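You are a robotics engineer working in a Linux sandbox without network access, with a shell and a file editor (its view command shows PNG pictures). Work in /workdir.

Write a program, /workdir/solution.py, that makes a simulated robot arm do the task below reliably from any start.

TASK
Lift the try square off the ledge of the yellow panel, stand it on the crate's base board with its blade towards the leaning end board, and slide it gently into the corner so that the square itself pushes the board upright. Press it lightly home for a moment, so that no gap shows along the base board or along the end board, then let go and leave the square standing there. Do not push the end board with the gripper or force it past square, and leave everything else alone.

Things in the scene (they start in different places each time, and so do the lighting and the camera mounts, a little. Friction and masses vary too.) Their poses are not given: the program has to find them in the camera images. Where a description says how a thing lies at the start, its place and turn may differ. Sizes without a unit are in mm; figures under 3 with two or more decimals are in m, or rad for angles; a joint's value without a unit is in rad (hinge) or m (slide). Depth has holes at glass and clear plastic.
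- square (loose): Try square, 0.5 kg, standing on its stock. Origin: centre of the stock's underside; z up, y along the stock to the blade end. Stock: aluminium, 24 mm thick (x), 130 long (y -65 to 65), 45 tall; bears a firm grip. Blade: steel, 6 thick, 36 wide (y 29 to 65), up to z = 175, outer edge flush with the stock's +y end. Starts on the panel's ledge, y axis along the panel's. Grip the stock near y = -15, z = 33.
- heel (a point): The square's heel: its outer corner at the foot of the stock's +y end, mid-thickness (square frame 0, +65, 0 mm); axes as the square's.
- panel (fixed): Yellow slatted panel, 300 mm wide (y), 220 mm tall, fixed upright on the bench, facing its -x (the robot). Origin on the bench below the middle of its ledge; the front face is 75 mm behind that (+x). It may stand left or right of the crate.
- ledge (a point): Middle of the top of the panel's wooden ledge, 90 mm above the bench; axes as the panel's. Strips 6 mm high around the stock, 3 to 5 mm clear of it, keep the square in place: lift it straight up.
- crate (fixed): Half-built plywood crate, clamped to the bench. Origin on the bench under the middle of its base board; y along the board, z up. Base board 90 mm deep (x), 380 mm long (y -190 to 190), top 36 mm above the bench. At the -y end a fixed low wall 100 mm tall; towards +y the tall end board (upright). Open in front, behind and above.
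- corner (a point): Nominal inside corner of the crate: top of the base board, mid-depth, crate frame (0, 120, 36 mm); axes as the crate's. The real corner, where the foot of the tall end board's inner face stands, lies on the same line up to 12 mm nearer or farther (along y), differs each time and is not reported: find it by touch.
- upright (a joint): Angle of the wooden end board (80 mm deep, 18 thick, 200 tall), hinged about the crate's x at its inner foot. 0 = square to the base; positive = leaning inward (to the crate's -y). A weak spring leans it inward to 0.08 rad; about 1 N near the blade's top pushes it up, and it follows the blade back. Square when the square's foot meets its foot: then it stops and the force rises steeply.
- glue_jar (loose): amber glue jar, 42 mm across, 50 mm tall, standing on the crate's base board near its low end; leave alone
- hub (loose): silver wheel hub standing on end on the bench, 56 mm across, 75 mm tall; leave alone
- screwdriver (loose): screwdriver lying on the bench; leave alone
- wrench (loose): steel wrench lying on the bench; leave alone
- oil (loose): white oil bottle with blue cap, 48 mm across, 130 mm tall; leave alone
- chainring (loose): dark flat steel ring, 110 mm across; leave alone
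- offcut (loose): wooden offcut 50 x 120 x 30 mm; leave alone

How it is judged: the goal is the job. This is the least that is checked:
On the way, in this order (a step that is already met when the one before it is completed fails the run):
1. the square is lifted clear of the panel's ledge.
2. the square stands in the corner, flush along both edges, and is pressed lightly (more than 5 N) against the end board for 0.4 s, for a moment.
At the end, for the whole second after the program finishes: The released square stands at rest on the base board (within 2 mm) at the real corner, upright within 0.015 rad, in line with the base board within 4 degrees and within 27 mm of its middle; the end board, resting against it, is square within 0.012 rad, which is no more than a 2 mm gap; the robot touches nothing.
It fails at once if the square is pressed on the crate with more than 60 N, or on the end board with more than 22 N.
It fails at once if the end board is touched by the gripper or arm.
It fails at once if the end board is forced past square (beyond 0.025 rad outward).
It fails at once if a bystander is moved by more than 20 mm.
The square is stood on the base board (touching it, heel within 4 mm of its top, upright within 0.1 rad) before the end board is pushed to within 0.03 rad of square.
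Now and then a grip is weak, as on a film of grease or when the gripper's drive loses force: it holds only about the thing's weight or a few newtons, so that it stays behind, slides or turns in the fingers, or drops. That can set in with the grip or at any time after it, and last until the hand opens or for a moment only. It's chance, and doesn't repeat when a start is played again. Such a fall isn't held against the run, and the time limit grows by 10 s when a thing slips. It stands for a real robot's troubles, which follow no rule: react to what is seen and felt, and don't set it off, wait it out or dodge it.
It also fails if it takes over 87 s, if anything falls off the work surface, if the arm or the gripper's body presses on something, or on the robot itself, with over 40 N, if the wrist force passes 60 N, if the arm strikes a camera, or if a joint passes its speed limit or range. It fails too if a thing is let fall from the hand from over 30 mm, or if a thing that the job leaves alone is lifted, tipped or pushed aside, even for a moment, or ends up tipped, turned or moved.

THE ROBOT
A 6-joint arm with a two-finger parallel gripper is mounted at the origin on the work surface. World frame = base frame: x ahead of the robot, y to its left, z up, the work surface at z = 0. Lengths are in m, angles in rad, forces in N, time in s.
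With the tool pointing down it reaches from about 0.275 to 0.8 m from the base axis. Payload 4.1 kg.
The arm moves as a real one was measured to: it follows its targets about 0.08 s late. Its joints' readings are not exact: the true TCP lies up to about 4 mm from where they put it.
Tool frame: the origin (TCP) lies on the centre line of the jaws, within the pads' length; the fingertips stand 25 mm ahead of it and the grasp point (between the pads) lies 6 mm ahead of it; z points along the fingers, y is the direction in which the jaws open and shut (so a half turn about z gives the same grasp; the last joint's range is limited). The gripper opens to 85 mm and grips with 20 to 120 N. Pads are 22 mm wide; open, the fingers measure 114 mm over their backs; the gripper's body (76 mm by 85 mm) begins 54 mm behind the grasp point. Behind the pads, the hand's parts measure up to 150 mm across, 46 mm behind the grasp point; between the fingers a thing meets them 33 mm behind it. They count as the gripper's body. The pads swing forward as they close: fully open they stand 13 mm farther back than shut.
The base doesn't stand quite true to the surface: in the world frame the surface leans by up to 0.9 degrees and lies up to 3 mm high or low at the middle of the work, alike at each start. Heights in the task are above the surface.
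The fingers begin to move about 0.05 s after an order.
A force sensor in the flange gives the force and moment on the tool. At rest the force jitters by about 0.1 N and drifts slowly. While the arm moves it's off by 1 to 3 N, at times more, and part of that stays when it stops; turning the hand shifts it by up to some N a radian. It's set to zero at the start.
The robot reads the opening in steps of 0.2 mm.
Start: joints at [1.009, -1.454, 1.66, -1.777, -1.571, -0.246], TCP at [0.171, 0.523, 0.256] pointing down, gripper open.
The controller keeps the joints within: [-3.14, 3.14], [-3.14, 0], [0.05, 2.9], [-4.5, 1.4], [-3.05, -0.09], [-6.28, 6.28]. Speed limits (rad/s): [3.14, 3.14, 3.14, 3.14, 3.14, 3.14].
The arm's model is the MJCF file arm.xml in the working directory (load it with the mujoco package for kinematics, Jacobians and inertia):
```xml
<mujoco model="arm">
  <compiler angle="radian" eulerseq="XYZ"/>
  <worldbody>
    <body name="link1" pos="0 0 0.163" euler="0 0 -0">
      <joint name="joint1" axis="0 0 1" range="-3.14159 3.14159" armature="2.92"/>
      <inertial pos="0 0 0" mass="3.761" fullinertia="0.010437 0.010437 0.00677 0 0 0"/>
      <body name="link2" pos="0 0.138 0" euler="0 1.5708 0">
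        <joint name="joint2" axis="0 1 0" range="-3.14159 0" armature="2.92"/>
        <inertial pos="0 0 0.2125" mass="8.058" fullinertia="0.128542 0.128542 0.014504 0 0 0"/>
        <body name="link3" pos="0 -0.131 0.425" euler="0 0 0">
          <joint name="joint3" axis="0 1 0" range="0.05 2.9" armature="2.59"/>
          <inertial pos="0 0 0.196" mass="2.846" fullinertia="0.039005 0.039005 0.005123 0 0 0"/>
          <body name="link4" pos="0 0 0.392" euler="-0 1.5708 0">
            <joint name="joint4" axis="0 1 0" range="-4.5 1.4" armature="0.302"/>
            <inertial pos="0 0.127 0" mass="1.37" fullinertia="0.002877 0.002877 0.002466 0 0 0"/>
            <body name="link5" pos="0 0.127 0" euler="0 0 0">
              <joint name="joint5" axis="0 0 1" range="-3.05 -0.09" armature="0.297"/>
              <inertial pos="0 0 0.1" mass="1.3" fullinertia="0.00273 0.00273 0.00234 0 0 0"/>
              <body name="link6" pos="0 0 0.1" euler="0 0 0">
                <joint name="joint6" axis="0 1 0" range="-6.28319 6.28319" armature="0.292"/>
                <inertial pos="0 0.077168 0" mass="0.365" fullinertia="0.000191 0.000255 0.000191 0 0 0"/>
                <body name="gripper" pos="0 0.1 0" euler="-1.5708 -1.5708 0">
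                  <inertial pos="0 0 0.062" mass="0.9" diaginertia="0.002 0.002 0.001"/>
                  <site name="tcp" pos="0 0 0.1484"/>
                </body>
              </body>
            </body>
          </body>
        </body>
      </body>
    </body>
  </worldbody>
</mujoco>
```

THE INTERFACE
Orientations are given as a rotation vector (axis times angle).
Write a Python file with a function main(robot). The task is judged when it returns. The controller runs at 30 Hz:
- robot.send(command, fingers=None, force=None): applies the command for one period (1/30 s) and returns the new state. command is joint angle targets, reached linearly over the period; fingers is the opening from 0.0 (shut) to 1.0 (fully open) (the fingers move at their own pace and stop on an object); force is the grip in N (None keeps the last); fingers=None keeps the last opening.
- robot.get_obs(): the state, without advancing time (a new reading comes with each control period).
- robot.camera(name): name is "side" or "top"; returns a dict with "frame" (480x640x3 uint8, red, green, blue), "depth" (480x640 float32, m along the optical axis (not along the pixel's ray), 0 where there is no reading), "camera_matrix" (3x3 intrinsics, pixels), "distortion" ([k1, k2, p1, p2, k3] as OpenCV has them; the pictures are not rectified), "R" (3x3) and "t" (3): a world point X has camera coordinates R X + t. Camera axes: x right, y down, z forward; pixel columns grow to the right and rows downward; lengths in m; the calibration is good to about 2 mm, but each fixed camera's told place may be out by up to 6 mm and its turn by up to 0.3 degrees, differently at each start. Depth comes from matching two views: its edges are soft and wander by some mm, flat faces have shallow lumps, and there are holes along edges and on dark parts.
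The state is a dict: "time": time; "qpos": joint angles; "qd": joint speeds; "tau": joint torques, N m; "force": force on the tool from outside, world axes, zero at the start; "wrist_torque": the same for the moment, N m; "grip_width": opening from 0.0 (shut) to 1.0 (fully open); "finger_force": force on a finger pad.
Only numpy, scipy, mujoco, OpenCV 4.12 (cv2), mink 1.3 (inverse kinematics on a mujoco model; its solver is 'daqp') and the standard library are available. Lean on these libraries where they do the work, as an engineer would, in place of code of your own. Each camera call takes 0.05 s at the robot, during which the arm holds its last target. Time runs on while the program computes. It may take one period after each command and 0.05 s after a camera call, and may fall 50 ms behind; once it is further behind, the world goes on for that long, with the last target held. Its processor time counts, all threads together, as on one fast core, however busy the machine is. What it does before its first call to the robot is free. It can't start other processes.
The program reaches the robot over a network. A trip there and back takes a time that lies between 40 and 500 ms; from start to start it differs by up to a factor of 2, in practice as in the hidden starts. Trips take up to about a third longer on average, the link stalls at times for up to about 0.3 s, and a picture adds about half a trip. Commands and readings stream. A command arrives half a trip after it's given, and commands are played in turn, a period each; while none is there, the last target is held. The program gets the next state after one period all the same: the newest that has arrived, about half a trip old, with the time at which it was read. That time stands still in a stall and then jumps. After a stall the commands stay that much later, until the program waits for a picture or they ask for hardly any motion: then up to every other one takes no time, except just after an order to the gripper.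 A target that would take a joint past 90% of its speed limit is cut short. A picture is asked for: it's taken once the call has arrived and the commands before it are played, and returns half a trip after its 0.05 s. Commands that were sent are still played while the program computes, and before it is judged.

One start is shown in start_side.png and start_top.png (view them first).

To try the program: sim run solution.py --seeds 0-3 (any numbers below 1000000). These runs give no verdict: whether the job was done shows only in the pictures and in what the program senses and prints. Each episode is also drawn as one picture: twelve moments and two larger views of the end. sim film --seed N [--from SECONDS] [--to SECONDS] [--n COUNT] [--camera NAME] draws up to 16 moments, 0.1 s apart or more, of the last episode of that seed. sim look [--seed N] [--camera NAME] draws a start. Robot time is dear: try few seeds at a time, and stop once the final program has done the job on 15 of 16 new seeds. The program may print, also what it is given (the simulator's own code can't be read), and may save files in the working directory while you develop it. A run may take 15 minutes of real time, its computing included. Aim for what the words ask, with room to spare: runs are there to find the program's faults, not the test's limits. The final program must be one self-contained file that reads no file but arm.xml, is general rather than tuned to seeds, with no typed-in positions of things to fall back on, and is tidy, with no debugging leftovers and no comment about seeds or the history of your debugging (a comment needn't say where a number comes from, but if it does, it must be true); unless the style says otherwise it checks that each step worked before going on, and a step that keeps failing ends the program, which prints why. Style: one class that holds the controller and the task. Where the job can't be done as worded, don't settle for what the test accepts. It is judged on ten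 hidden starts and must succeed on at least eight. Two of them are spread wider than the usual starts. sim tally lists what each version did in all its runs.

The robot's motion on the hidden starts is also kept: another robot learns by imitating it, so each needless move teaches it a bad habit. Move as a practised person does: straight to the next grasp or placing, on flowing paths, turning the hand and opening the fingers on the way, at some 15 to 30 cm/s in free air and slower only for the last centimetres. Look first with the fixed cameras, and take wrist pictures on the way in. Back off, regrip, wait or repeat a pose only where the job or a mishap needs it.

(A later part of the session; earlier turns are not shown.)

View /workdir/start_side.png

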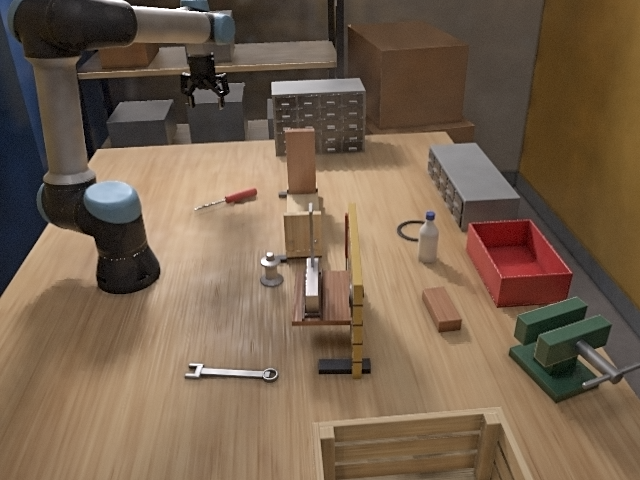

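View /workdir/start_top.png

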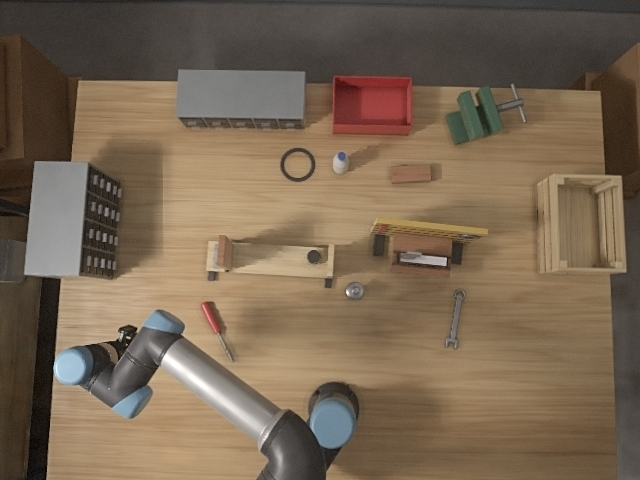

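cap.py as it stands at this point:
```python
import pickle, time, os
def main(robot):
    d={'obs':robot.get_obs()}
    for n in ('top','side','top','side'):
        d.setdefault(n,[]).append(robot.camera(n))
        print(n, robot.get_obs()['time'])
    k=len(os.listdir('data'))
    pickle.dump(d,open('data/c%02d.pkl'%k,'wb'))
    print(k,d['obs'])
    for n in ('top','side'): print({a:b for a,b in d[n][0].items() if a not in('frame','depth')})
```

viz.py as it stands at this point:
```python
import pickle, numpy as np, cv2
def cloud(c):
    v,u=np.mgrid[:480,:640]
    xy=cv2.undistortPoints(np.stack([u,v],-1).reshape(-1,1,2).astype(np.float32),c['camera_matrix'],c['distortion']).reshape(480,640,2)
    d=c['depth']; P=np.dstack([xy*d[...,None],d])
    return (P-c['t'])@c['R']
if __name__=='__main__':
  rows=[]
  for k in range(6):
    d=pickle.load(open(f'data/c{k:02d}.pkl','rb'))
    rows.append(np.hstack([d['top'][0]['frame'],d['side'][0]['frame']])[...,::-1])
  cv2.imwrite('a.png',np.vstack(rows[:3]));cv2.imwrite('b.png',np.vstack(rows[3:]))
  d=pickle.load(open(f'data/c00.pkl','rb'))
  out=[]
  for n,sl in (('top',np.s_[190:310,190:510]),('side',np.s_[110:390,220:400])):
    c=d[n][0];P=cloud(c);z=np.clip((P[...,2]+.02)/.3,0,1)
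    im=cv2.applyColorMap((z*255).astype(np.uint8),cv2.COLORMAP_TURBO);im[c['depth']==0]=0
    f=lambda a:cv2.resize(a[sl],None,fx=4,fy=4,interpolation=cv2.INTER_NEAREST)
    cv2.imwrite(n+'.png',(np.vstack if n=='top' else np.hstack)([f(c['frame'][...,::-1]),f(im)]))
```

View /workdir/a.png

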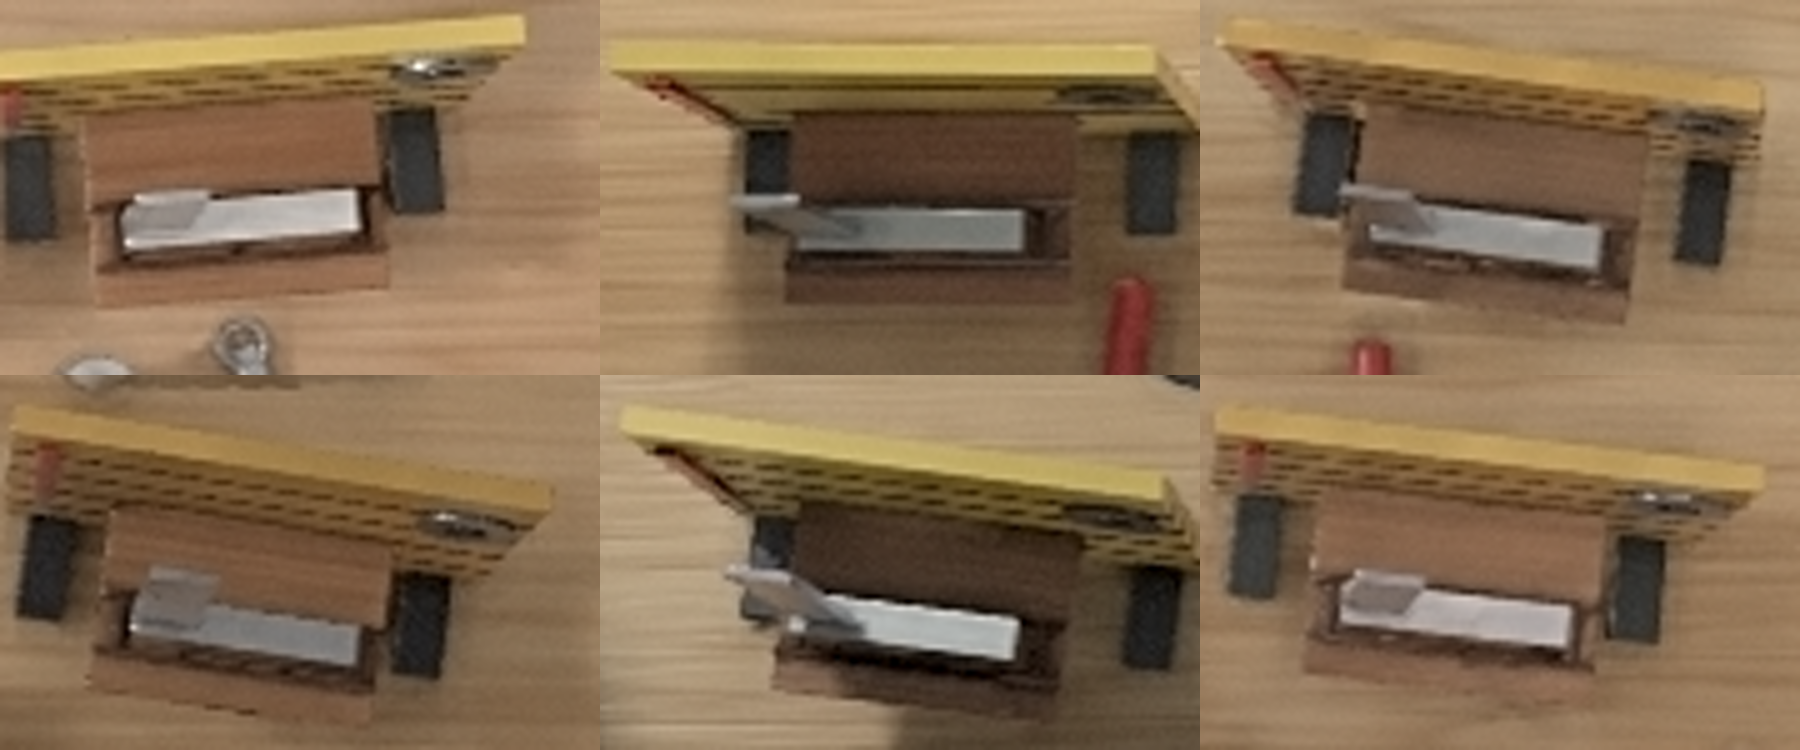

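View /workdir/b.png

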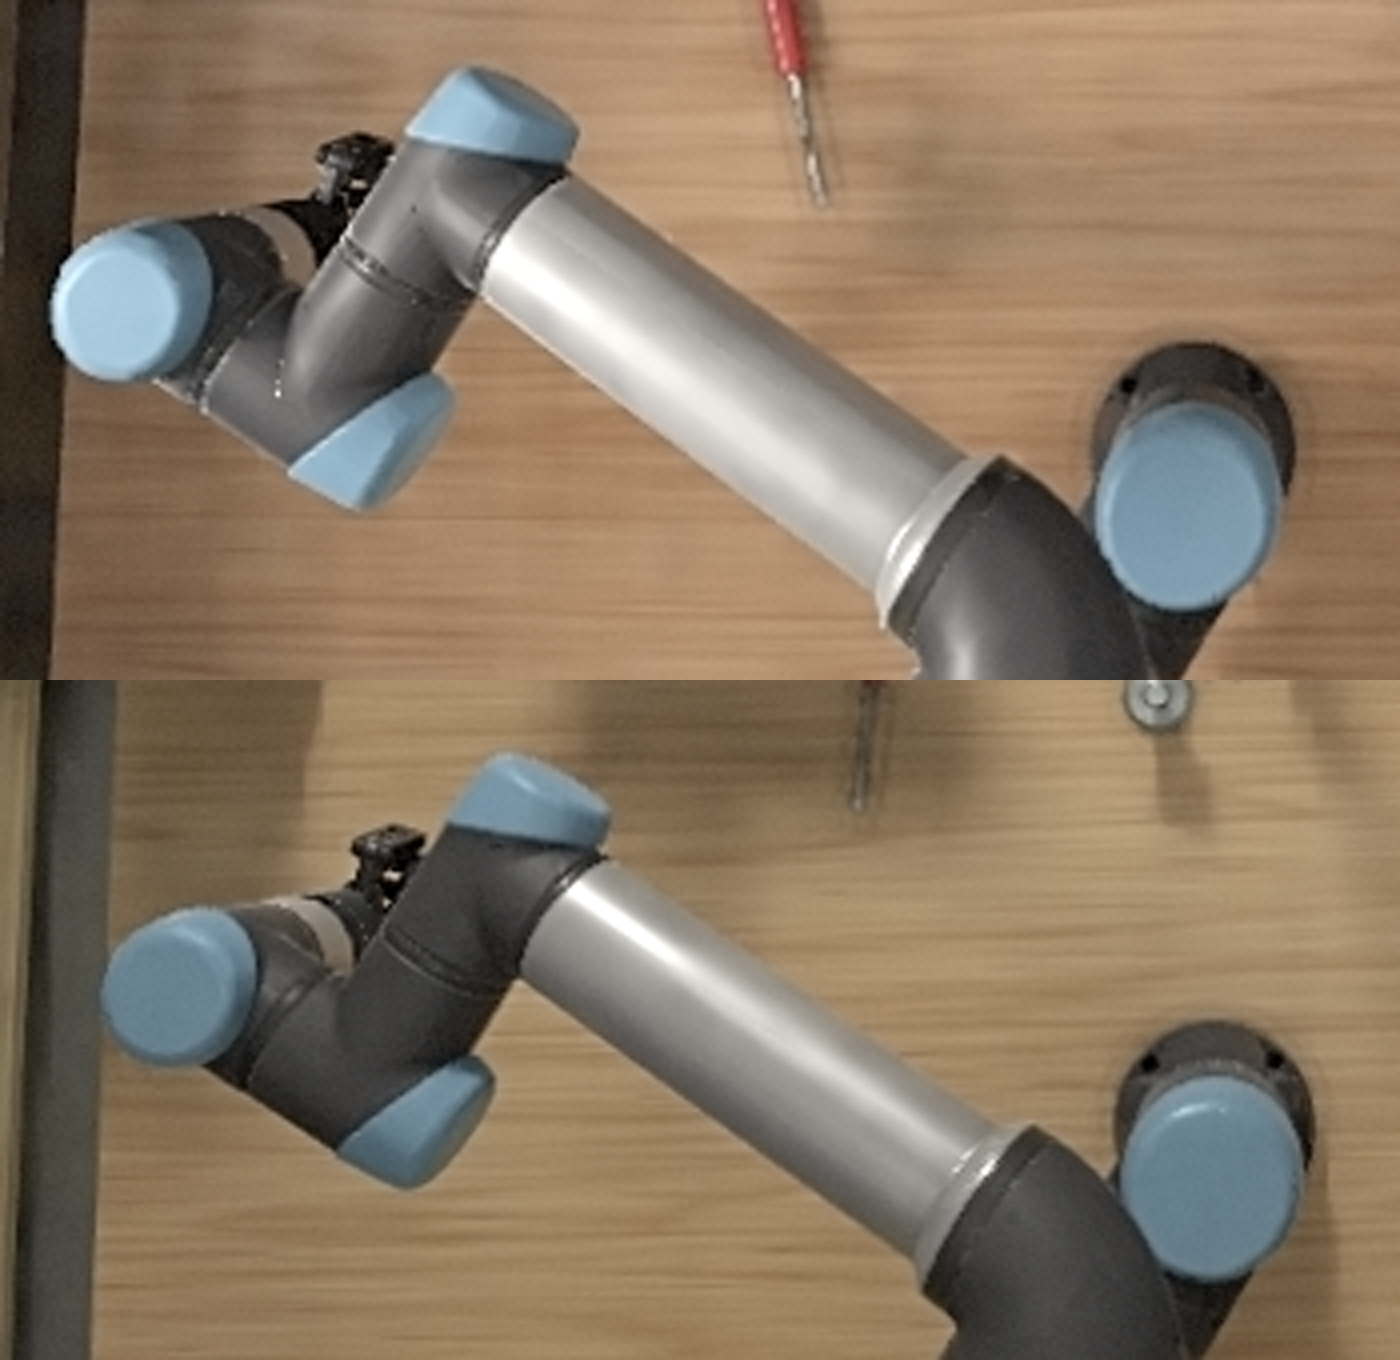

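```bash
cd /workdir; cat > cap.py <<'E'
import pickle, os
def main(robot):
    d={'obs':robot.get_obs()}
    for n in ('top','side'):
        d[n]=[robot.camera(n)]
    pickle.dump(d,open('data/x%d.pkl'%int(abs(d['top'][0]['t'][2])*1e8),'wb'))
E
sim run cap.py --seeds 6-23 | grep -c ran
cat > an3.py <<'E'
from viz import *
import glob
np.set_printoptions(precision=1,suppress=True,linewidth=200)
res={}
ims=[]
for f in sorted(glob.glob('data/*.pkl')):
    d=pickle.load(open(f,'rb'))
    ims.append(d['top'][0]['frame'][140:330,100:560,::-1])
    for n in ('top','side'):
        c=d[n][0];P=cloud(c);I=c['frame'].astype(np.float32)
        b=(I[...,2]-I[...,0])/(I[...,2]+I[...,0]+20)
        m=((b>.1)&(I[...,1]>I[...,0]*1.1)&(I[...,1]>60)).astype(np.uint8)
        m=cv2.morphologyEx(m,cv2.MORPH_OPEN,np.ones((3,3)))
        N,L,S,C=cv2.connectedComponentsWithStats(m)
        for i in range(1,N):
            s=(L==i)&(c['depth']>0)
            if S[i,4]>150 and s.sum()>50:
                z=np.median(c['depth'][s]); xy=cv2.undistortPoints(C[i].reshape(1,1,2),c['camera_matrix'],c['distortion']).ravel()
                X=(np.r_[xy*z,z]-c['t'])@c['R']
                for k in res:
                    if k[0]==n and np.linalg.norm(res[k][0][:3]-X*1e3)<35: res[k].append(np.r_[X*1e3,S[i,4]]);break
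                else: res[(n,len(res))]=[np.r_[X*1e3,S[i,4]]]
for k,v in res.items():
    v=np.array(v)
    if len(v)>3: print(k,len(v),v.mean(0),v.std(0))
cv2.imwrite('a.png',np.vstack([np.hstack(ims[i:i+4]) for i in range(0,24,4)]))
E
python an3.py
```

View /workdir/a.png

```text
18
('top', 0) 24 [258.7 349.5 538.2 400.2] [ 4.2  5.3  3.  76.6]
('top', 1) 24 [171.5 515.4 560.4 983.2] [ 4.   4.1  2.4 52. ]
('top', 2) 24 [101.  402.6 538.4 451.9] [ 4.   4.2  2.4 48.3]
('top', 3) 24 [   2.6    3.1  226.6 1497.9] [ 4.2  4.2  3.4 85.8]
('side', 4) 18 [257.6 325.2 515.3 315.9] [ 4.2  5.1  4.6 58.1]
('side', 5) 23 [   5.1  -25.5  219.8 1228.3] [  7.    9.5   6.2 317. ]
('side', 7) 7 [173.9 489.9 549.  171. ] [ 3.8  3.1  4.5 17.2]
('side', 9) 4 [-530.9  970.4  225.3 1385. ] [  3.9   7.4  12.1 375.8]
```

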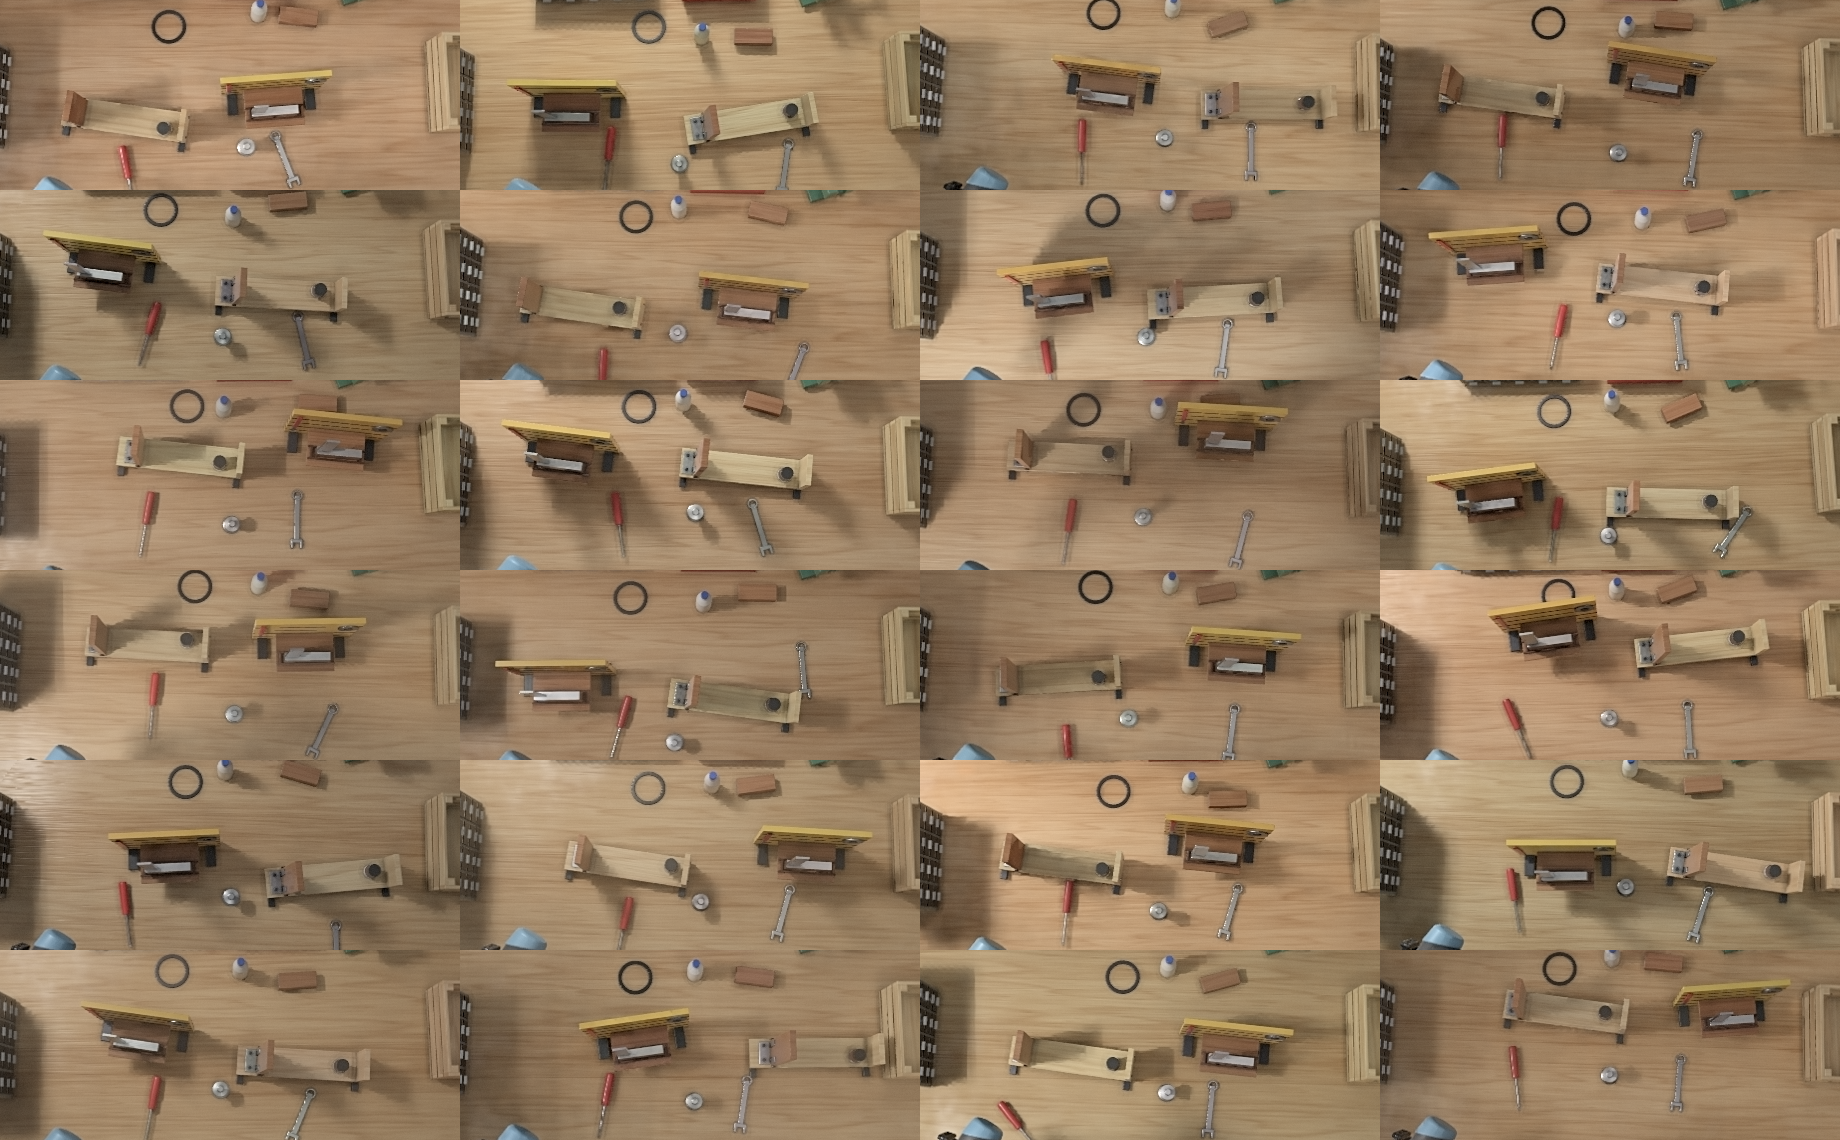

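```bash
cd /workdir; cat > p0.py <<'E'
import cv2, numpy as np
from scipy.ndimage import map_coordinates
from scipy.optimize import minimize
from scipy.spatial.transform import Rotation
def view(c):
    K=c['camera_matrix']
    maps=cv2.initUndistortRectifyMap(K,c['distortion'],None,K,(640,480),cv2.CV_32FC1)
    frame=cv2.remap(c['frame'],*maps,cv2.INTER_LINEAR).astype(np.float32)
    depth=cv2.remap(c['depth'],*maps,cv2.INTER_NEAREST)
    depth[depth==0]=np.nan
    v,u=np.mgrid[:480,:640]
    rays=np.dstack([(u-K[0,2])/K[0,0],(v-K[1,2])/K[1,1],np.ones(u.shape)])
    return dict(K=K,R=c['R'],t=c['t'],frame=frame,points=(rays*depth[...,None]-c['t'])@c['R'])
def project(V,X):
    p=(X@V['R'].T+V['t'])@V['K'].T
    return p[...,:2]/p[...,2:]
def plane(V):
    P=V['points'][::3,::3].reshape(-1,3)
    P=P[(P[:,0]>.15)&(P[:,0]<.8)&(abs(P[:,1])<.55)&(abs(P[:,2])<.03)]
    A=np.c_[P[:,:2],np.ones(len(P))];keep=slice(None)
    for t in (.012,.008,.007,.007):
        w=np.linalg.lstsq(A[keep],P[keep,2],rcond=None)[0];keep=abs(A@w-P[:,2])<t
    return w
def cap(V,X,rad):
    u,v=project(V,X).round().astype(int)
    w=np.s_[max(v-36,0):v+37,max(u-36,0):u+37]
    I=V['frame'][w];P=V['points'][w]
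    b=(I[...,2]-I[...,0])/(I[...,2]+I[...,0]+20)
    core=np.linalg.norm(P-X,axis=-1)<.025
    m=cv2.morphologyEx((b>np.median(b[core])-.13).astype(np.uint8),cv2.MORPH_OPEN,np.ones((3,3)))
    _,L=cv2.connectedComponents(m); s=L==np.median(L[core])
    vv,uu=np.nonzero(s)
    ray=np.linalg.solve(V['K'],[uu.mean()+w[1].start,vv.mean()+w[0].start,1])@V['R']
    eye=-V['t']@V['R']; z=np.median(P[core][:,2])
    return eye+ray*(z-eye[2])/ray[2], s.sum()
if __name__=='__main__':
    import glob,pickle
    np.set_printoptions(precision=1,suppress=True,linewidth=200)
    r=[]
    for f in sorted(glob.glob('data/*.pkl')):
        d=pickle.load(open(f,'rb'));V=view(d['top'][0]);S=view(d['side'][0])
        a,na=cap(V,np.array([0,0,.227]),0);b,nb=cap(V,np.array([.171,.518,.56]),0)
        w=plane(V);ws=plane(S)
        r.append(np.r_[a*1e3,b*1e3,(b-a)*1e3,na,nb,w*1e3,ws*1e3,(w[2]-a[2])*1e3]);print(r[-1], -V['t']@V['R']*1e3)
    r=np.array(r);print(r.mean(0));print(r.std(0))
E
python p0.py
```

```text
[   7.3    6.9  228.2  176.1  514.6  561.6  168.7  507.7  333.4 2048.  1581.     0.8   12.3    0.1   -4.4   14.4    6.5 -228.1] [ 302.6  -17.2 1594.5]
[   0.    12.3  221.6  167.   522.7  558.3  167.   510.3  336.7 1962.  1321.    -1.9   16.    -4.4   -0.9   10.    -2.5 -226. ] [ 285.1   -6.9 1615.7]
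[   4.6   -1.8  233.3  172.6  508.2  563.4  167.9  510.   330.1 1869.  1282.    -0.1    7.4    5.6    1.2    6.    -6.1 -227.7] [ 309.5   -6.8 1621.9]
[  11.     3.5  226.9  176.6  514.1  562.5  165.6  510.6  335.6 1821.  1334.     4.2   11.7    0.6    5.9   13.1   -2.6 -226.3] [ 296.5   10.  1621.2]
[   3.4    5.5  222.9  172.8  513.3  558.2  169.4  507.8  335.3 1895.  1326.     0.5   11.6   -3.6    2.1   15.4    3.5 -226.5] [ 295.     5.  1606.9]
[  -2.4    5.3  222.6  169.9  513.3  557.9  172.3  508.   335.3 1860.  1298.    -0.2   10.9   -3.9   -1.6   14.2    6.3 -226.5] [ 286.1  -20.  1618.9]
[  -1.     2.7  228.7  169.1  513.   563.1  170.1  510.4  334.4 1945.  1379.     3.1   12.3    0.9   -3.    14.2    7.8 -227.8] [ 289.6  -18.9 1592.8]
[   1.8    0.2  223.8  167.4  509.6  558.8  165.6  509.4  335.  2012.  1471.     4.1   10.3   -2.5    1.2   10.8    1.6 -226.3] [ 281.9  -16.1 1599.6]
[   7.6   11.2  227.8  176.3  520.5  564.8  168.7  509.4  337.  1942.  1389.     3.4   14.8    1.1   -1.6   11.9    0.8 -226.8] [ 316.9    9.4 1605.7]
[   6.5    9.2  228.2  174.1  514.5  562.5  167.7  505.2  334.4 1984.  1341.     2.5   14.2    1.8   -0.5   11.     2.3 -226.3] [ 304.7   -0.2 1609. ]
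[  -0.5   -0.1  229.3  166.9  511.6  559.9  167.4  511.6  330.6 1877.  1382.     1.6    7.3    1.7    4.8   11.4    1.4 -227.5] [ 322.2  -21.  1609. ]
[  -0.3   -0.3  225.2  169.   510.9  557.4  169.3  511.3  332.2 1938.  1307.     1.     7.4   -2.2    4.     9.8    0.5 -227.4] [ 296.   -29.6 1617.6]
[  -6.    10.4  223.4  164.2  519.8  560.1  170.2  509.4  336.7 1869.  1378.    -1.7   12.6   -2.5    1.8    9.     3.9 -225.8] [ 323.1    5.  1606. ]
[   6.1    7.6  227.   173.5  517.5  561.7  167.4  509.9  334.7 1811.  1316.     1.9   13.5    1.2    3.5   11.9    2.5 -225.8] [ 318.6  -14.6 1614.6]
[   3.8    2.9  230.8  172.5  511.4  563.7  168.7  508.6  332.9 1862.  1394.    -1.1   10.8    4.5   -0.6    8.5   -3.5 -226.3] [ 317.     1.6 1611.7]
[  10.7    7.8  228.3  179.   515.7  561.5  168.2  507.9  333.2 1869.  1283.     1.8   10.     1.2   -1.8   16.5    0.2 -227.1] [ 295.4   -7.6 1620.4]
[   2.     7.1  231.5  167.4  517.1  563.4  165.4  510.   332.  1925.  1346.     1.1    9.2    4.4    2.     9.4   -3.9 -227.1] [ 316.2   -7.3 1613.2]
[   3.6    5.3  228.4  170.9  516.5  561.4  167.3  511.2  333.  1879.  1262.    -1.7   12.9    0.5   -0.8   10.7   -3.1 -227.9] [ 292.5   -3.  1621. ]
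[  -5.3    3.   227.6  163.7  512.9  561.6  168.9  510.   334.  1795.  1249.    -2.6   10.5    1.1    0.7   12.4    8.1 -226.5] [ 292.   -15.1 1626.2]
[   6.8    6.3  224.3  173.3  514.5  559.3  166.5  508.3  335.  1942.  1312.     1.7   14.1   -3.2    0.8   14.8    4.8 -227.5] [ 305.7  -24.3 1618.7]
[   8.     6.4  225.6  175.6  516.8  561.6  167.6  510.4  336.  1888.  1286.     4.8   11.1   -1.1   -4.3   12.6    6.4 -226.7] [ 319.3   -9.8 1622.3]
[   2.8   -4.   233.9  170.4  507.5  563.5  167.5  511.5  329.7 1864.  1404.    -1.2    6.1    7.4    2.5    9.6   -2.9 -226.4] [ 317.4    9.9 1622.1]
[   5.3    0.8  232.7  173.7  506.8  566.3  168.4  505.9  333.6 1927.  1334.     0.7    9.8    7.3   -2.9   11.2    1.3 -225.4] [ 307.8   -3.6 1628.7]
[   1.6    5.4  222.9  173.   514.4  559.3  171.3  509.   336.3 1814.  1356.     0.2   14.4   -5.5   -1.8   15.2    9.5 -228.5] [ 321.9  -16.7 1625.9]
[   3.2    4.7  227.3  171.5  514.1  561.3  168.2  509.3  334.  1899.9 1347.1    0.9   11.3    0.4    0.3   11.8    1.8 -226.8]
[ 4.4  4.1  3.4  3.9  3.9  2.3  1.7  1.6  2.  62.8 69.9  2.   2.5  3.5  2.7  2.5  4.2  0.8]
```

```bash
cd /workdir; cat > k.py <<'E'
import mujoco,numpy as np
m=mujoco.MjModel.from_xml_path('arm.xml');d=mujoco.MjData(m)
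d.qpos[:]=[1.0089,-1.4535,1.66,-1.7773,-1.5708,-0.2461];mujoco.mj_kinematics(m,d)
np.set_printoptions(precision=4,suppress=True)
print(d.site('tcp').xpos,d.site('tcp').xmat.reshape(3,3))
for b,X in(('link1',[.0032,.0047,.2273]),('link5',[.1715,.5141,.5613])):
    print(b,(np.array(X)-d.body(b).xpos)@d.body(b).xmat.reshape(3,3))
E
python k.py
cat > solution.py <<'E'
"""Stand a try square in a crate's corner so that it pushes the end board upright."""
import cv2
import mink
import mujoco
import numpy as np
from scipy.ndimage import map_coordinates
from scipy.optimize import least_squares, minimize
from scipy.spatial.transform import Rotation, Slerp

DT = 1 / 30
X, Y, Z = np.eye(3)
FULL_OPENING = 0.085
GRASP_AHEAD = 0.006
LEDGE_TOP, BASE_TOP = 0.090, 0.036
GRASP = np.array([0.0, -0.019, 0.034])
CAPS = {"link1": (0.0057, -0.0002, 0.0643), "link5": (0.0, 0.0, 0.0)}


class SquareFitter:
    def __init__(self, robot):
        self.robot = robot
        self.model = mujoco.MjModel.from_xml_path("arm.xml")
        self.plan = mink.Configuration(self.model)
        self.seen = mink.Configuration(self.model)
        self.tcp_task = mink.FrameTask("tcp", "site", 1.0, 1.0)
        self.obs = robot.get_obs()
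        self.plan.update(self.obs["qpos"])

    # ---- cameras

    def picture(self, name):
        shot = self.robot.camera(name)
        K = shot["camera_matrix"]
        rows, cols = shot["depth"].shape
        maps = cv2.initUndistortRectifyMap(K, shot["distortion"], None, K, (cols, rows), cv2.CV_32FC1)
        depth = cv2.remap(shot["depth"], *maps, cv2.INTER_NEAREST)
        depth[depth == 0] = np.nan
        v, u = np.mgrid[:rows, :cols].astype(np.float32)
        local = np.dstack([(u - K[0, 2]) / K[0, 0] * depth, (v - K[1, 2]) / K[1, 1] * depth, depth])
        return {"K": K, "R": shot["R"], "eye": -shot["t"] @ shot["R"], "local": local,
                "colour": cv2.remap(shot["frame"], *maps, cv2.INTER_LINEAR).astype(np.float32)}

    @staticmethod
    def cloud(view, window=np.s_[:, :]):
        return view["local"][window] @ view["R"] + view["eye"]

    @staticmethod
    def project(view, points):
        p = (points - view["eye"]) @ (view["K"] @ view["R"]).T
        return p[..., :2] / p[..., 2:]

    def bench_plane(self, view):
        p = self.cloud(view, np.s_[::3, ::3]).reshape(-1, 3)
        p = p[(p[:, 0] > 0.15) & (np.hypot(p[:, 0], p[:, 1]) < 0.85) & (abs(p[:, 2]) < 0.03)]
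        design = np.c_[p[:, :2], np.ones(len(p))]
        keep = slice(None)
        for band in (0.012, 0.008, 0.007, 0.007):
            plane = np.linalg.lstsq(design[keep], p[keep, 2], rcond=None)[0]
            keep = abs(design @ plane - p[:, 2]) < band
        return plane

    def find_cap(self, view, expected):
        u, v = self.project(view, expected).round().astype(int)
        window = np.s_[max(v - 36, 0):v + 37, max(u - 36, 0):u + 37]
        colour, points = view["colour"][window], self.cloud(view, window)
        blue = (colour[..., 2] - colour[..., 0]) / (colour[..., 2] + colour[..., 0] + 20)
        core = np.linalg.norm(points - expected, axis=-1) < 0.025
        if core.sum() < 30:
            return None
        mask = (blue > np.median(blue[core]) - 0.13).astype(np.uint8)
        labels = cv2.connectedComponents(cv2.morphologyEx(mask, cv2.MORPH_OPEN, np.ones((3, 3))))[1]
        v, u = np.nonzero(labels == np.bincount(labels[core]).argmax())
        ray = np.linalg.solve(view["K"], [u.mean() + window[1].start, v.mean() + window[0].start, 1]) @ view["R"]
        found = view["eye"] + ray * (np.median(points[core][:, 2]) - view["eye"][2]) / ray[2]
        return found if np.linalg.norm(found - expected) < 0.02 else None

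    def register(self, top, side):
        pairs = []
        for body, offset in CAPS.items():
            expected = self.plan.get_transform_frame_to_world(body, "body").apply(np.array(offset))
            found = self.find_cap(top, expected)
            if found is not None:
                pairs.append((found - top["eye"], expected - top["eye"]))
        normals = [np.r_[-self.bench_plane(view)[:2], 1] for view in (top, side)]

        def misfit(error):
            shift, turn = error[:3], Rotation.from_rotvec(error[3:])
            return np.concatenate([shift / 0.0035, error[3:] / 0.0025, (turn.apply(normals[0]) - normals[1]) / 0.0028]
                                  + [(turn.apply(a) + shift - b) / 0.0011 for a, b in pairs])

        error = least_squares(misfit, np.zeros(6), method="lm").x
        top["eye"] = top["eye"] + error[:3]
        top["R"] = top["R"] @ Rotation.from_rotvec(error[3:]).as_matrix().T
        plane = self.bench_plane(top)
        self.bench_turn = Rotation.align_vectors([np.r_[-plane[:2], 1]], [Z])[0]
        self.bench_origin = plane[2] * Z
        self.mounts = {}
        for name, view in (("top", top), ("side", side)):
            view["eye"] = self.bench_turn.inv().apply(view["eye"] - self.bench_origin)
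            view["R"] = view["R"] @ self.bench_turn.as_matrix()
            self.mounts[name] = {"eye": view["eye"], "R": view["R"]}

    @staticmethod
    def placed(points, poses):
        x, y, yaw = np.moveaxis(np.asarray(poses)[..., None], -2, 0)
        c, s = np.cos(yaw), np.sin(yaw)
        px, py, pz = np.asarray(points).T
        return np.stack([x + c * px - s * py, y + s * px + c * py, pz + 0 * x], axis=-1)

    @staticmethod
    def patch(xs, ys, z):
        return [(x, y, z) for x in xs for y in ys]

    def sample(self, view, image, points, order=1):
        pixels = self.project(view, points)
        return map_coordinates(image, [pixels[..., 1], pixels[..., 0]], order=order, mode="nearest")

    def match(self, view, probes, anchor, yaws):
        """The pose (x, y, yaw) at which the probes lie on the seen surface."""
        points = view["points"][::4, ::4].reshape(-1, 3)
        reach = np.hypot(points[:, 0], points[:, 1])
        points = points[(abs(points[:, 2] - anchor) < 0.007) & (reach > 0.25) & (reach < 0.85) & (points[:, 0] > 0.1)]
        if not len(points):
            return None, 1.0
        probes = np.array(probes)
        poses = np.array([(x, y, yaw) for x, y, _ in points for yaw in yaws])
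        steps = np.stack(np.meshgrid(*[np.arange(-3, 4)] * 3), axis=-1).reshape(-1, 3)
        for size in (0.004, 0.002, 0):
            heights = self.sample(view, view["height"], self.placed(probes, poses), order=0)
            cost = np.minimum(abs(heights - probes[:, 2]) / 0.02, 1).mean(axis=1)
            best = poses[cost.argmin()]
            poses = best + steps * size * np.array([1, 1, 6])
        return best, cost.min()

    def fit_edges(self, view, image, edges, pose, reach=0.002):
        """Refine a pose so that the image is high just inside the edges and low just outside."""
        points = np.concatenate([np.array(line) for line, _ in edges])
        outward = np.concatenate([np.tile(normal, (len(line), 1)) for line, normal in edges]) * reach
        both = np.concatenate([points + outward, points - outward])
        unit = np.array([0.001, 0.001, 0.01])

        def contrast(change):
            outside, inside = np.split(self.sample(view, image, self.placed(both, pose + change * unit)), 2, axis=-1)
            return (outside - inside).mean(axis=-1)

        grid = np.stack(np.meshgrid(*[np.arange(-6, 7, 2.0)] * 3), axis=-1).reshape(-1, 3)
        start = grid[contrast(grid).argmin()]
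        simplex = start + np.r_[np.zeros((1, 3)), np.eye(3)]
        fit = minimize(contrast, start, method="Nelder-Mead", options={"initial_simplex": simplex, "xatol": 0.05, "fatol": 1})
        return pose + fit.x * unit

    def survey(self, view):
        view["points"] = self.cloud(view)
        height = view["points"][..., 2].astype(np.float32)
        known = np.isfinite(height).astype(np.float32)
        height = np.nan_to_num(height)
        fill = cv2.blur(height, (5, 5)) / np.maximum(cv2.blur(known, (5, 5)), 1e-3)
        view["height"] = np.where(known > 0, height, fill)

    def find_crate(self, view):
        along = np.linspace(-0.08, 0.06, 6)
        probes = (self.patch((-0.036, 0, 0.036), along, BASE_TOP) + self.patch((-0.058, 0.062), along, 0)
                  + 2 * self.patch((-0.03, 0, 0.03), (-0.183,), 0.136) + 2 * self.patch((-0.025, 0, 0.025), (0.113,), 0.236))
        pose, cost = self.match(view, probes, BASE_TOP, np.arange(-0.6, 0.61, 0.1))
        return pose, cost

    def find_panel(self, view):
        probes = (self.patch((-0.028, 0.035, 0.055), np.linspace(-0.07, 0.07, 5), LEDGE_TOP)
                  + self.patch((0.083,), np.linspace(-0.14, 0.14, 11), 0.22)
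                  + self.patch((-0.005, 0.005), np.linspace(-0.057, -0.005, 4), LEDGE_TOP + 0.045)
                  + self.patch((-0.02, 0.0), (-0.108, 0.108), 0))
        return self.match(view, probes, LEDGE_TOP + 0.045, np.arange(-0.6, 0.61, 0.1))

    def fit_stock(self, view, pose, floor):
        z = floor + 0.045
        edges = [(self.patch((-0.012,), np.linspace(-0.06, 0.06, 25), z), -X),
                 (self.patch((0.012,), np.linspace(-0.06, 0.01, 20), z), X),
                 (self.patch(np.linspace(-0.008, 0.008, 12), (-0.065,), z), -Y)]
        grey = view["colour"][..., 2] - 0.4 * view["colour"][..., 0]
        return self.fit_edges(view, grey, edges, pose)
E
sed -i 's/"link5": (0.0, 0.0, 0.0)/"link5": (XX)/' solution.py
```

```text
[0.1708 0.5228 0.2563] [[ 0.3106  0.9506  0.    ]
 [ 0.9506 -0.3106 -0.    ]
 [-0.      0.     -1.    ]]
link1 [ 0.0057 -0.0002  0.0643]
link5 [ 0.0052 -0.0566  0.093 ]
```

```bash
cd /workdir; sed -i 's/"link5": (XX)/"link5": (0.0052, -0.0566, 0.0930)/' solution.py
cat > t1.py <<'E'
import glob,pickle,time,numpy as np,cv2
from solution import *
np.set_printoptions(precision=1,suppress=True,linewidth=200)
class Fake:
    def __init__(s,d): s.d=d
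    def get_obs(s): return s.d['obs']
    def camera(s,n): return s.d[n][0]
ims=[];R=[]
for f in sorted(glob.glob('data/*.pkl')):
    s=SquareFitter(Fake(pickle.load(open(f,'rb'))))
    t0=time.process_time()
    top,side=s.picture('top'),s.picture('side');s.register(top,side);s.survey(top)
    t1=time.process_time()
    c,cc=s.find_crate(top);p,pc=s.find_panel(top);q=s.fit_stock(top,p,LEDGE_TOP)
    t2=time.process_time()
    r=np.r_[s.bench_turn.as_rotvec()[:2]*1e3,s.bench_origin[2]*1e3,c*1e3,cc*10,p*1e3,pc*10,(q-p)*1e3,(t1-t0)*1e3,(t2-t1)*1e3];print(r);R.append(r)
    im=cv2.resize(top['colour'][...,::-1].astype(np.uint8),None,fx=4,fy=4,interpolation=cv2.INTER_CUBIC)
    def rect(pose,x0,x1,y0,y1,z):
        px=(s.project(top,s.placed([(x0,y0,z),(x1,y0,z),(x1,y1,z),(x0,y1,z)],pose))+.5)*4-.5
        cv2.polylines(im,[(px*16).astype(np.int32)],True,(0,255,0),1,cv2.LINE_AA,4)
    rect(q,-.012,.012,-.065,.065,.135);rect(q,-.003,.003,.029,.065,.265);rect(q,.075,.093,-.15,.15,.22)
    rect(c,-.045,.045,-.19,.19,.036);rect(c,-.04,.04,.104,.122,.235);rect(c,-.045,.045,-.19,-.175,.136)
    def crop(pose,z,w):
        u,v=(s.project(top,np.r_[pose[:2],z])*4).astype(int);return im[v-130:v+110,u-w:u+w]
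    ims.append(np.hstack([crop(q,.135,200),crop(c,.036,300)]))
R=np.array(R);print(R.mean(0));print(R.std(0))
cv2.imwrite('a.png',np.vstack([np.hstack(ims[i:i+2]) for i in range(0,12,2)]))
E
OMP_NUM_THREADS=1 python t1.py
```

View /workdir/a.png

```text
[  12.7    0.9   -0.4  451.1  310.7 -184.     1.1  458.9 -134.8   64.     1.3    4.3    0.5   13.3   48.6   15.5]
[  12.8    0.7    0.5  444.  -165.8  104.     1.1  457.3  360.4  -36.     1.7   -0.1   -4.7   14.1   38.1   15. ]
[   9.2   -1.1    1.   484.6 -315.9  -36.     1.4  481.7  154.7 -100.     1.1    1.3   -2.2   -0.4   27.9   15.2]
[  11.7   -2.8    0.7  521.7  329.4 -100.     1.4  536.1 -131.8 -112.     1.3    3.4   -0.6  -26.2   26.1   14.8]
[  11.5   -1.    -0.1  489.8 -142.9 -124.     1.2  538.1  378.3 -176.     1.7    1.7   -5.8   41.6   27.1   15.3]
[  10.6   -1.2   -0.1  460.8  351.7 -148.     1.1  437.7 -152.7 -100.     1.3    2.     1.3    1.5   26.8   13.8]
[  12.8   -2.8   -0.7  477.8 -166.4   76.     1.3  466.7  274.5   76.     1.4    3.6   -5.7   26.4   26.4   15. ]
[  10.6   -3.6    0.1  531.7 -118.2  -88.     1.2  552.9  370.2   64.     1.6    1.7   -9.2   29.1   25.5   14.9]
[  12.1   -1.3    0.3  596.7  137.  -112.     1.8  580.7 -331.7 -100.     1.7    3.6    2.1   -7.1   26.8   16.1]
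[  11.7   -1.4    1.6  542.5 -154.1  -76.     1.4  537.   378.6 -136.     1.8    2.4   -8.1   12.1   26.1   14.9]
[  10.1   -4.     0.1  585.6  237.1   -0.     2.5  611.6 -229.7  -36.     1.5    3.4    0.9  -24.2   26.4   14.7]
[   9.9   -3.2   -0.2  448.5 -163.6 -112.     1.3  443.2  359.5   76.     1.8    3.4   -5.4   29.5   25.8   16.2]
[   9.8   -1.7    0.6  581.   272.   -12.     1.2  535.5 -202.4   48.     1.7    2.1   -0.4  -13.3   25.7   14. ]
[  11.9   -1.6    1.7  423.8 -131.1 -172.     1.3  430.5  379.4    8.     1.6    0.2   -5.5    8.5   32.    16.3]
[  10.7    0.3    1.6  478.3  264.1  100.     1.1  509.8 -265.8  -64.     1.9    2.    -0.7   21.9   26.1   14. ]
[  11.3    0.5    0.7  578.7 -264.4   84.     1.3  586.3  179.4  112.     1.7    2.5   -5.1    2.5   25.5   15. ]
[   9.5   -1.6    1.9  442.7 -300.8   64.     1.2  452.1  171.9   52.     1.3    2.6    0.8   21.4   26.8   15.2]
[  12.6    1.2    0.4  482.5  208.3 -112.     2.   474.3 -321.2  -40.     1.6    0.6   -3.2   -4.5   26.5   14.3]
[  10.9   -0.9    0.1  509.7  286.1 -100.     1.6  508.  -169.4 -124.     1.6    3.4   -0.4   20.7   26.    13.9]
[  13.2   -0.    -0.1  460.6 -349.2 -136.     1.3  423.9  151.1   12.     1.3    1.6   -5.2   25.1   27.6   14.2]
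[  10.9   -1.2    0.3  454.7 -205.2  -52.     1.4  510.7  282.1 -152.     1.3    1.    -5.4   -6.9   26.1   14.9]
[  10.    -0.7    2.2  491.2 -433.8   -0.     2.6  480.   131.9  152.     1.3    0.2    2.2  -10.9   25.    14.5]
[  10.7    0.5    2.4  459.8  246.2 -112.     1.4  454.1 -228.2  -88.     1.2    0.6   -0.3   -9.3   25.2   14.5]
[  13.9   -0.2   -2.2  605.1  131.2 -112.     1.3  570.5 -352.5   88.     1.9    6.2   -8.3   11.2   25.5   15.3]
[ 11.3  -1.1   0.5 500.1  -5.7 -56.7   1.4 501.6  43.8 -21.3   1.5   2.2  -2.9   7.3  27.9  14.9]
[  1.2   1.4   1.   53.8 251.6  86.7   0.4  53.2 266.4  92.2   0.2   1.5   3.4  17.5   5.1   0.7]
```

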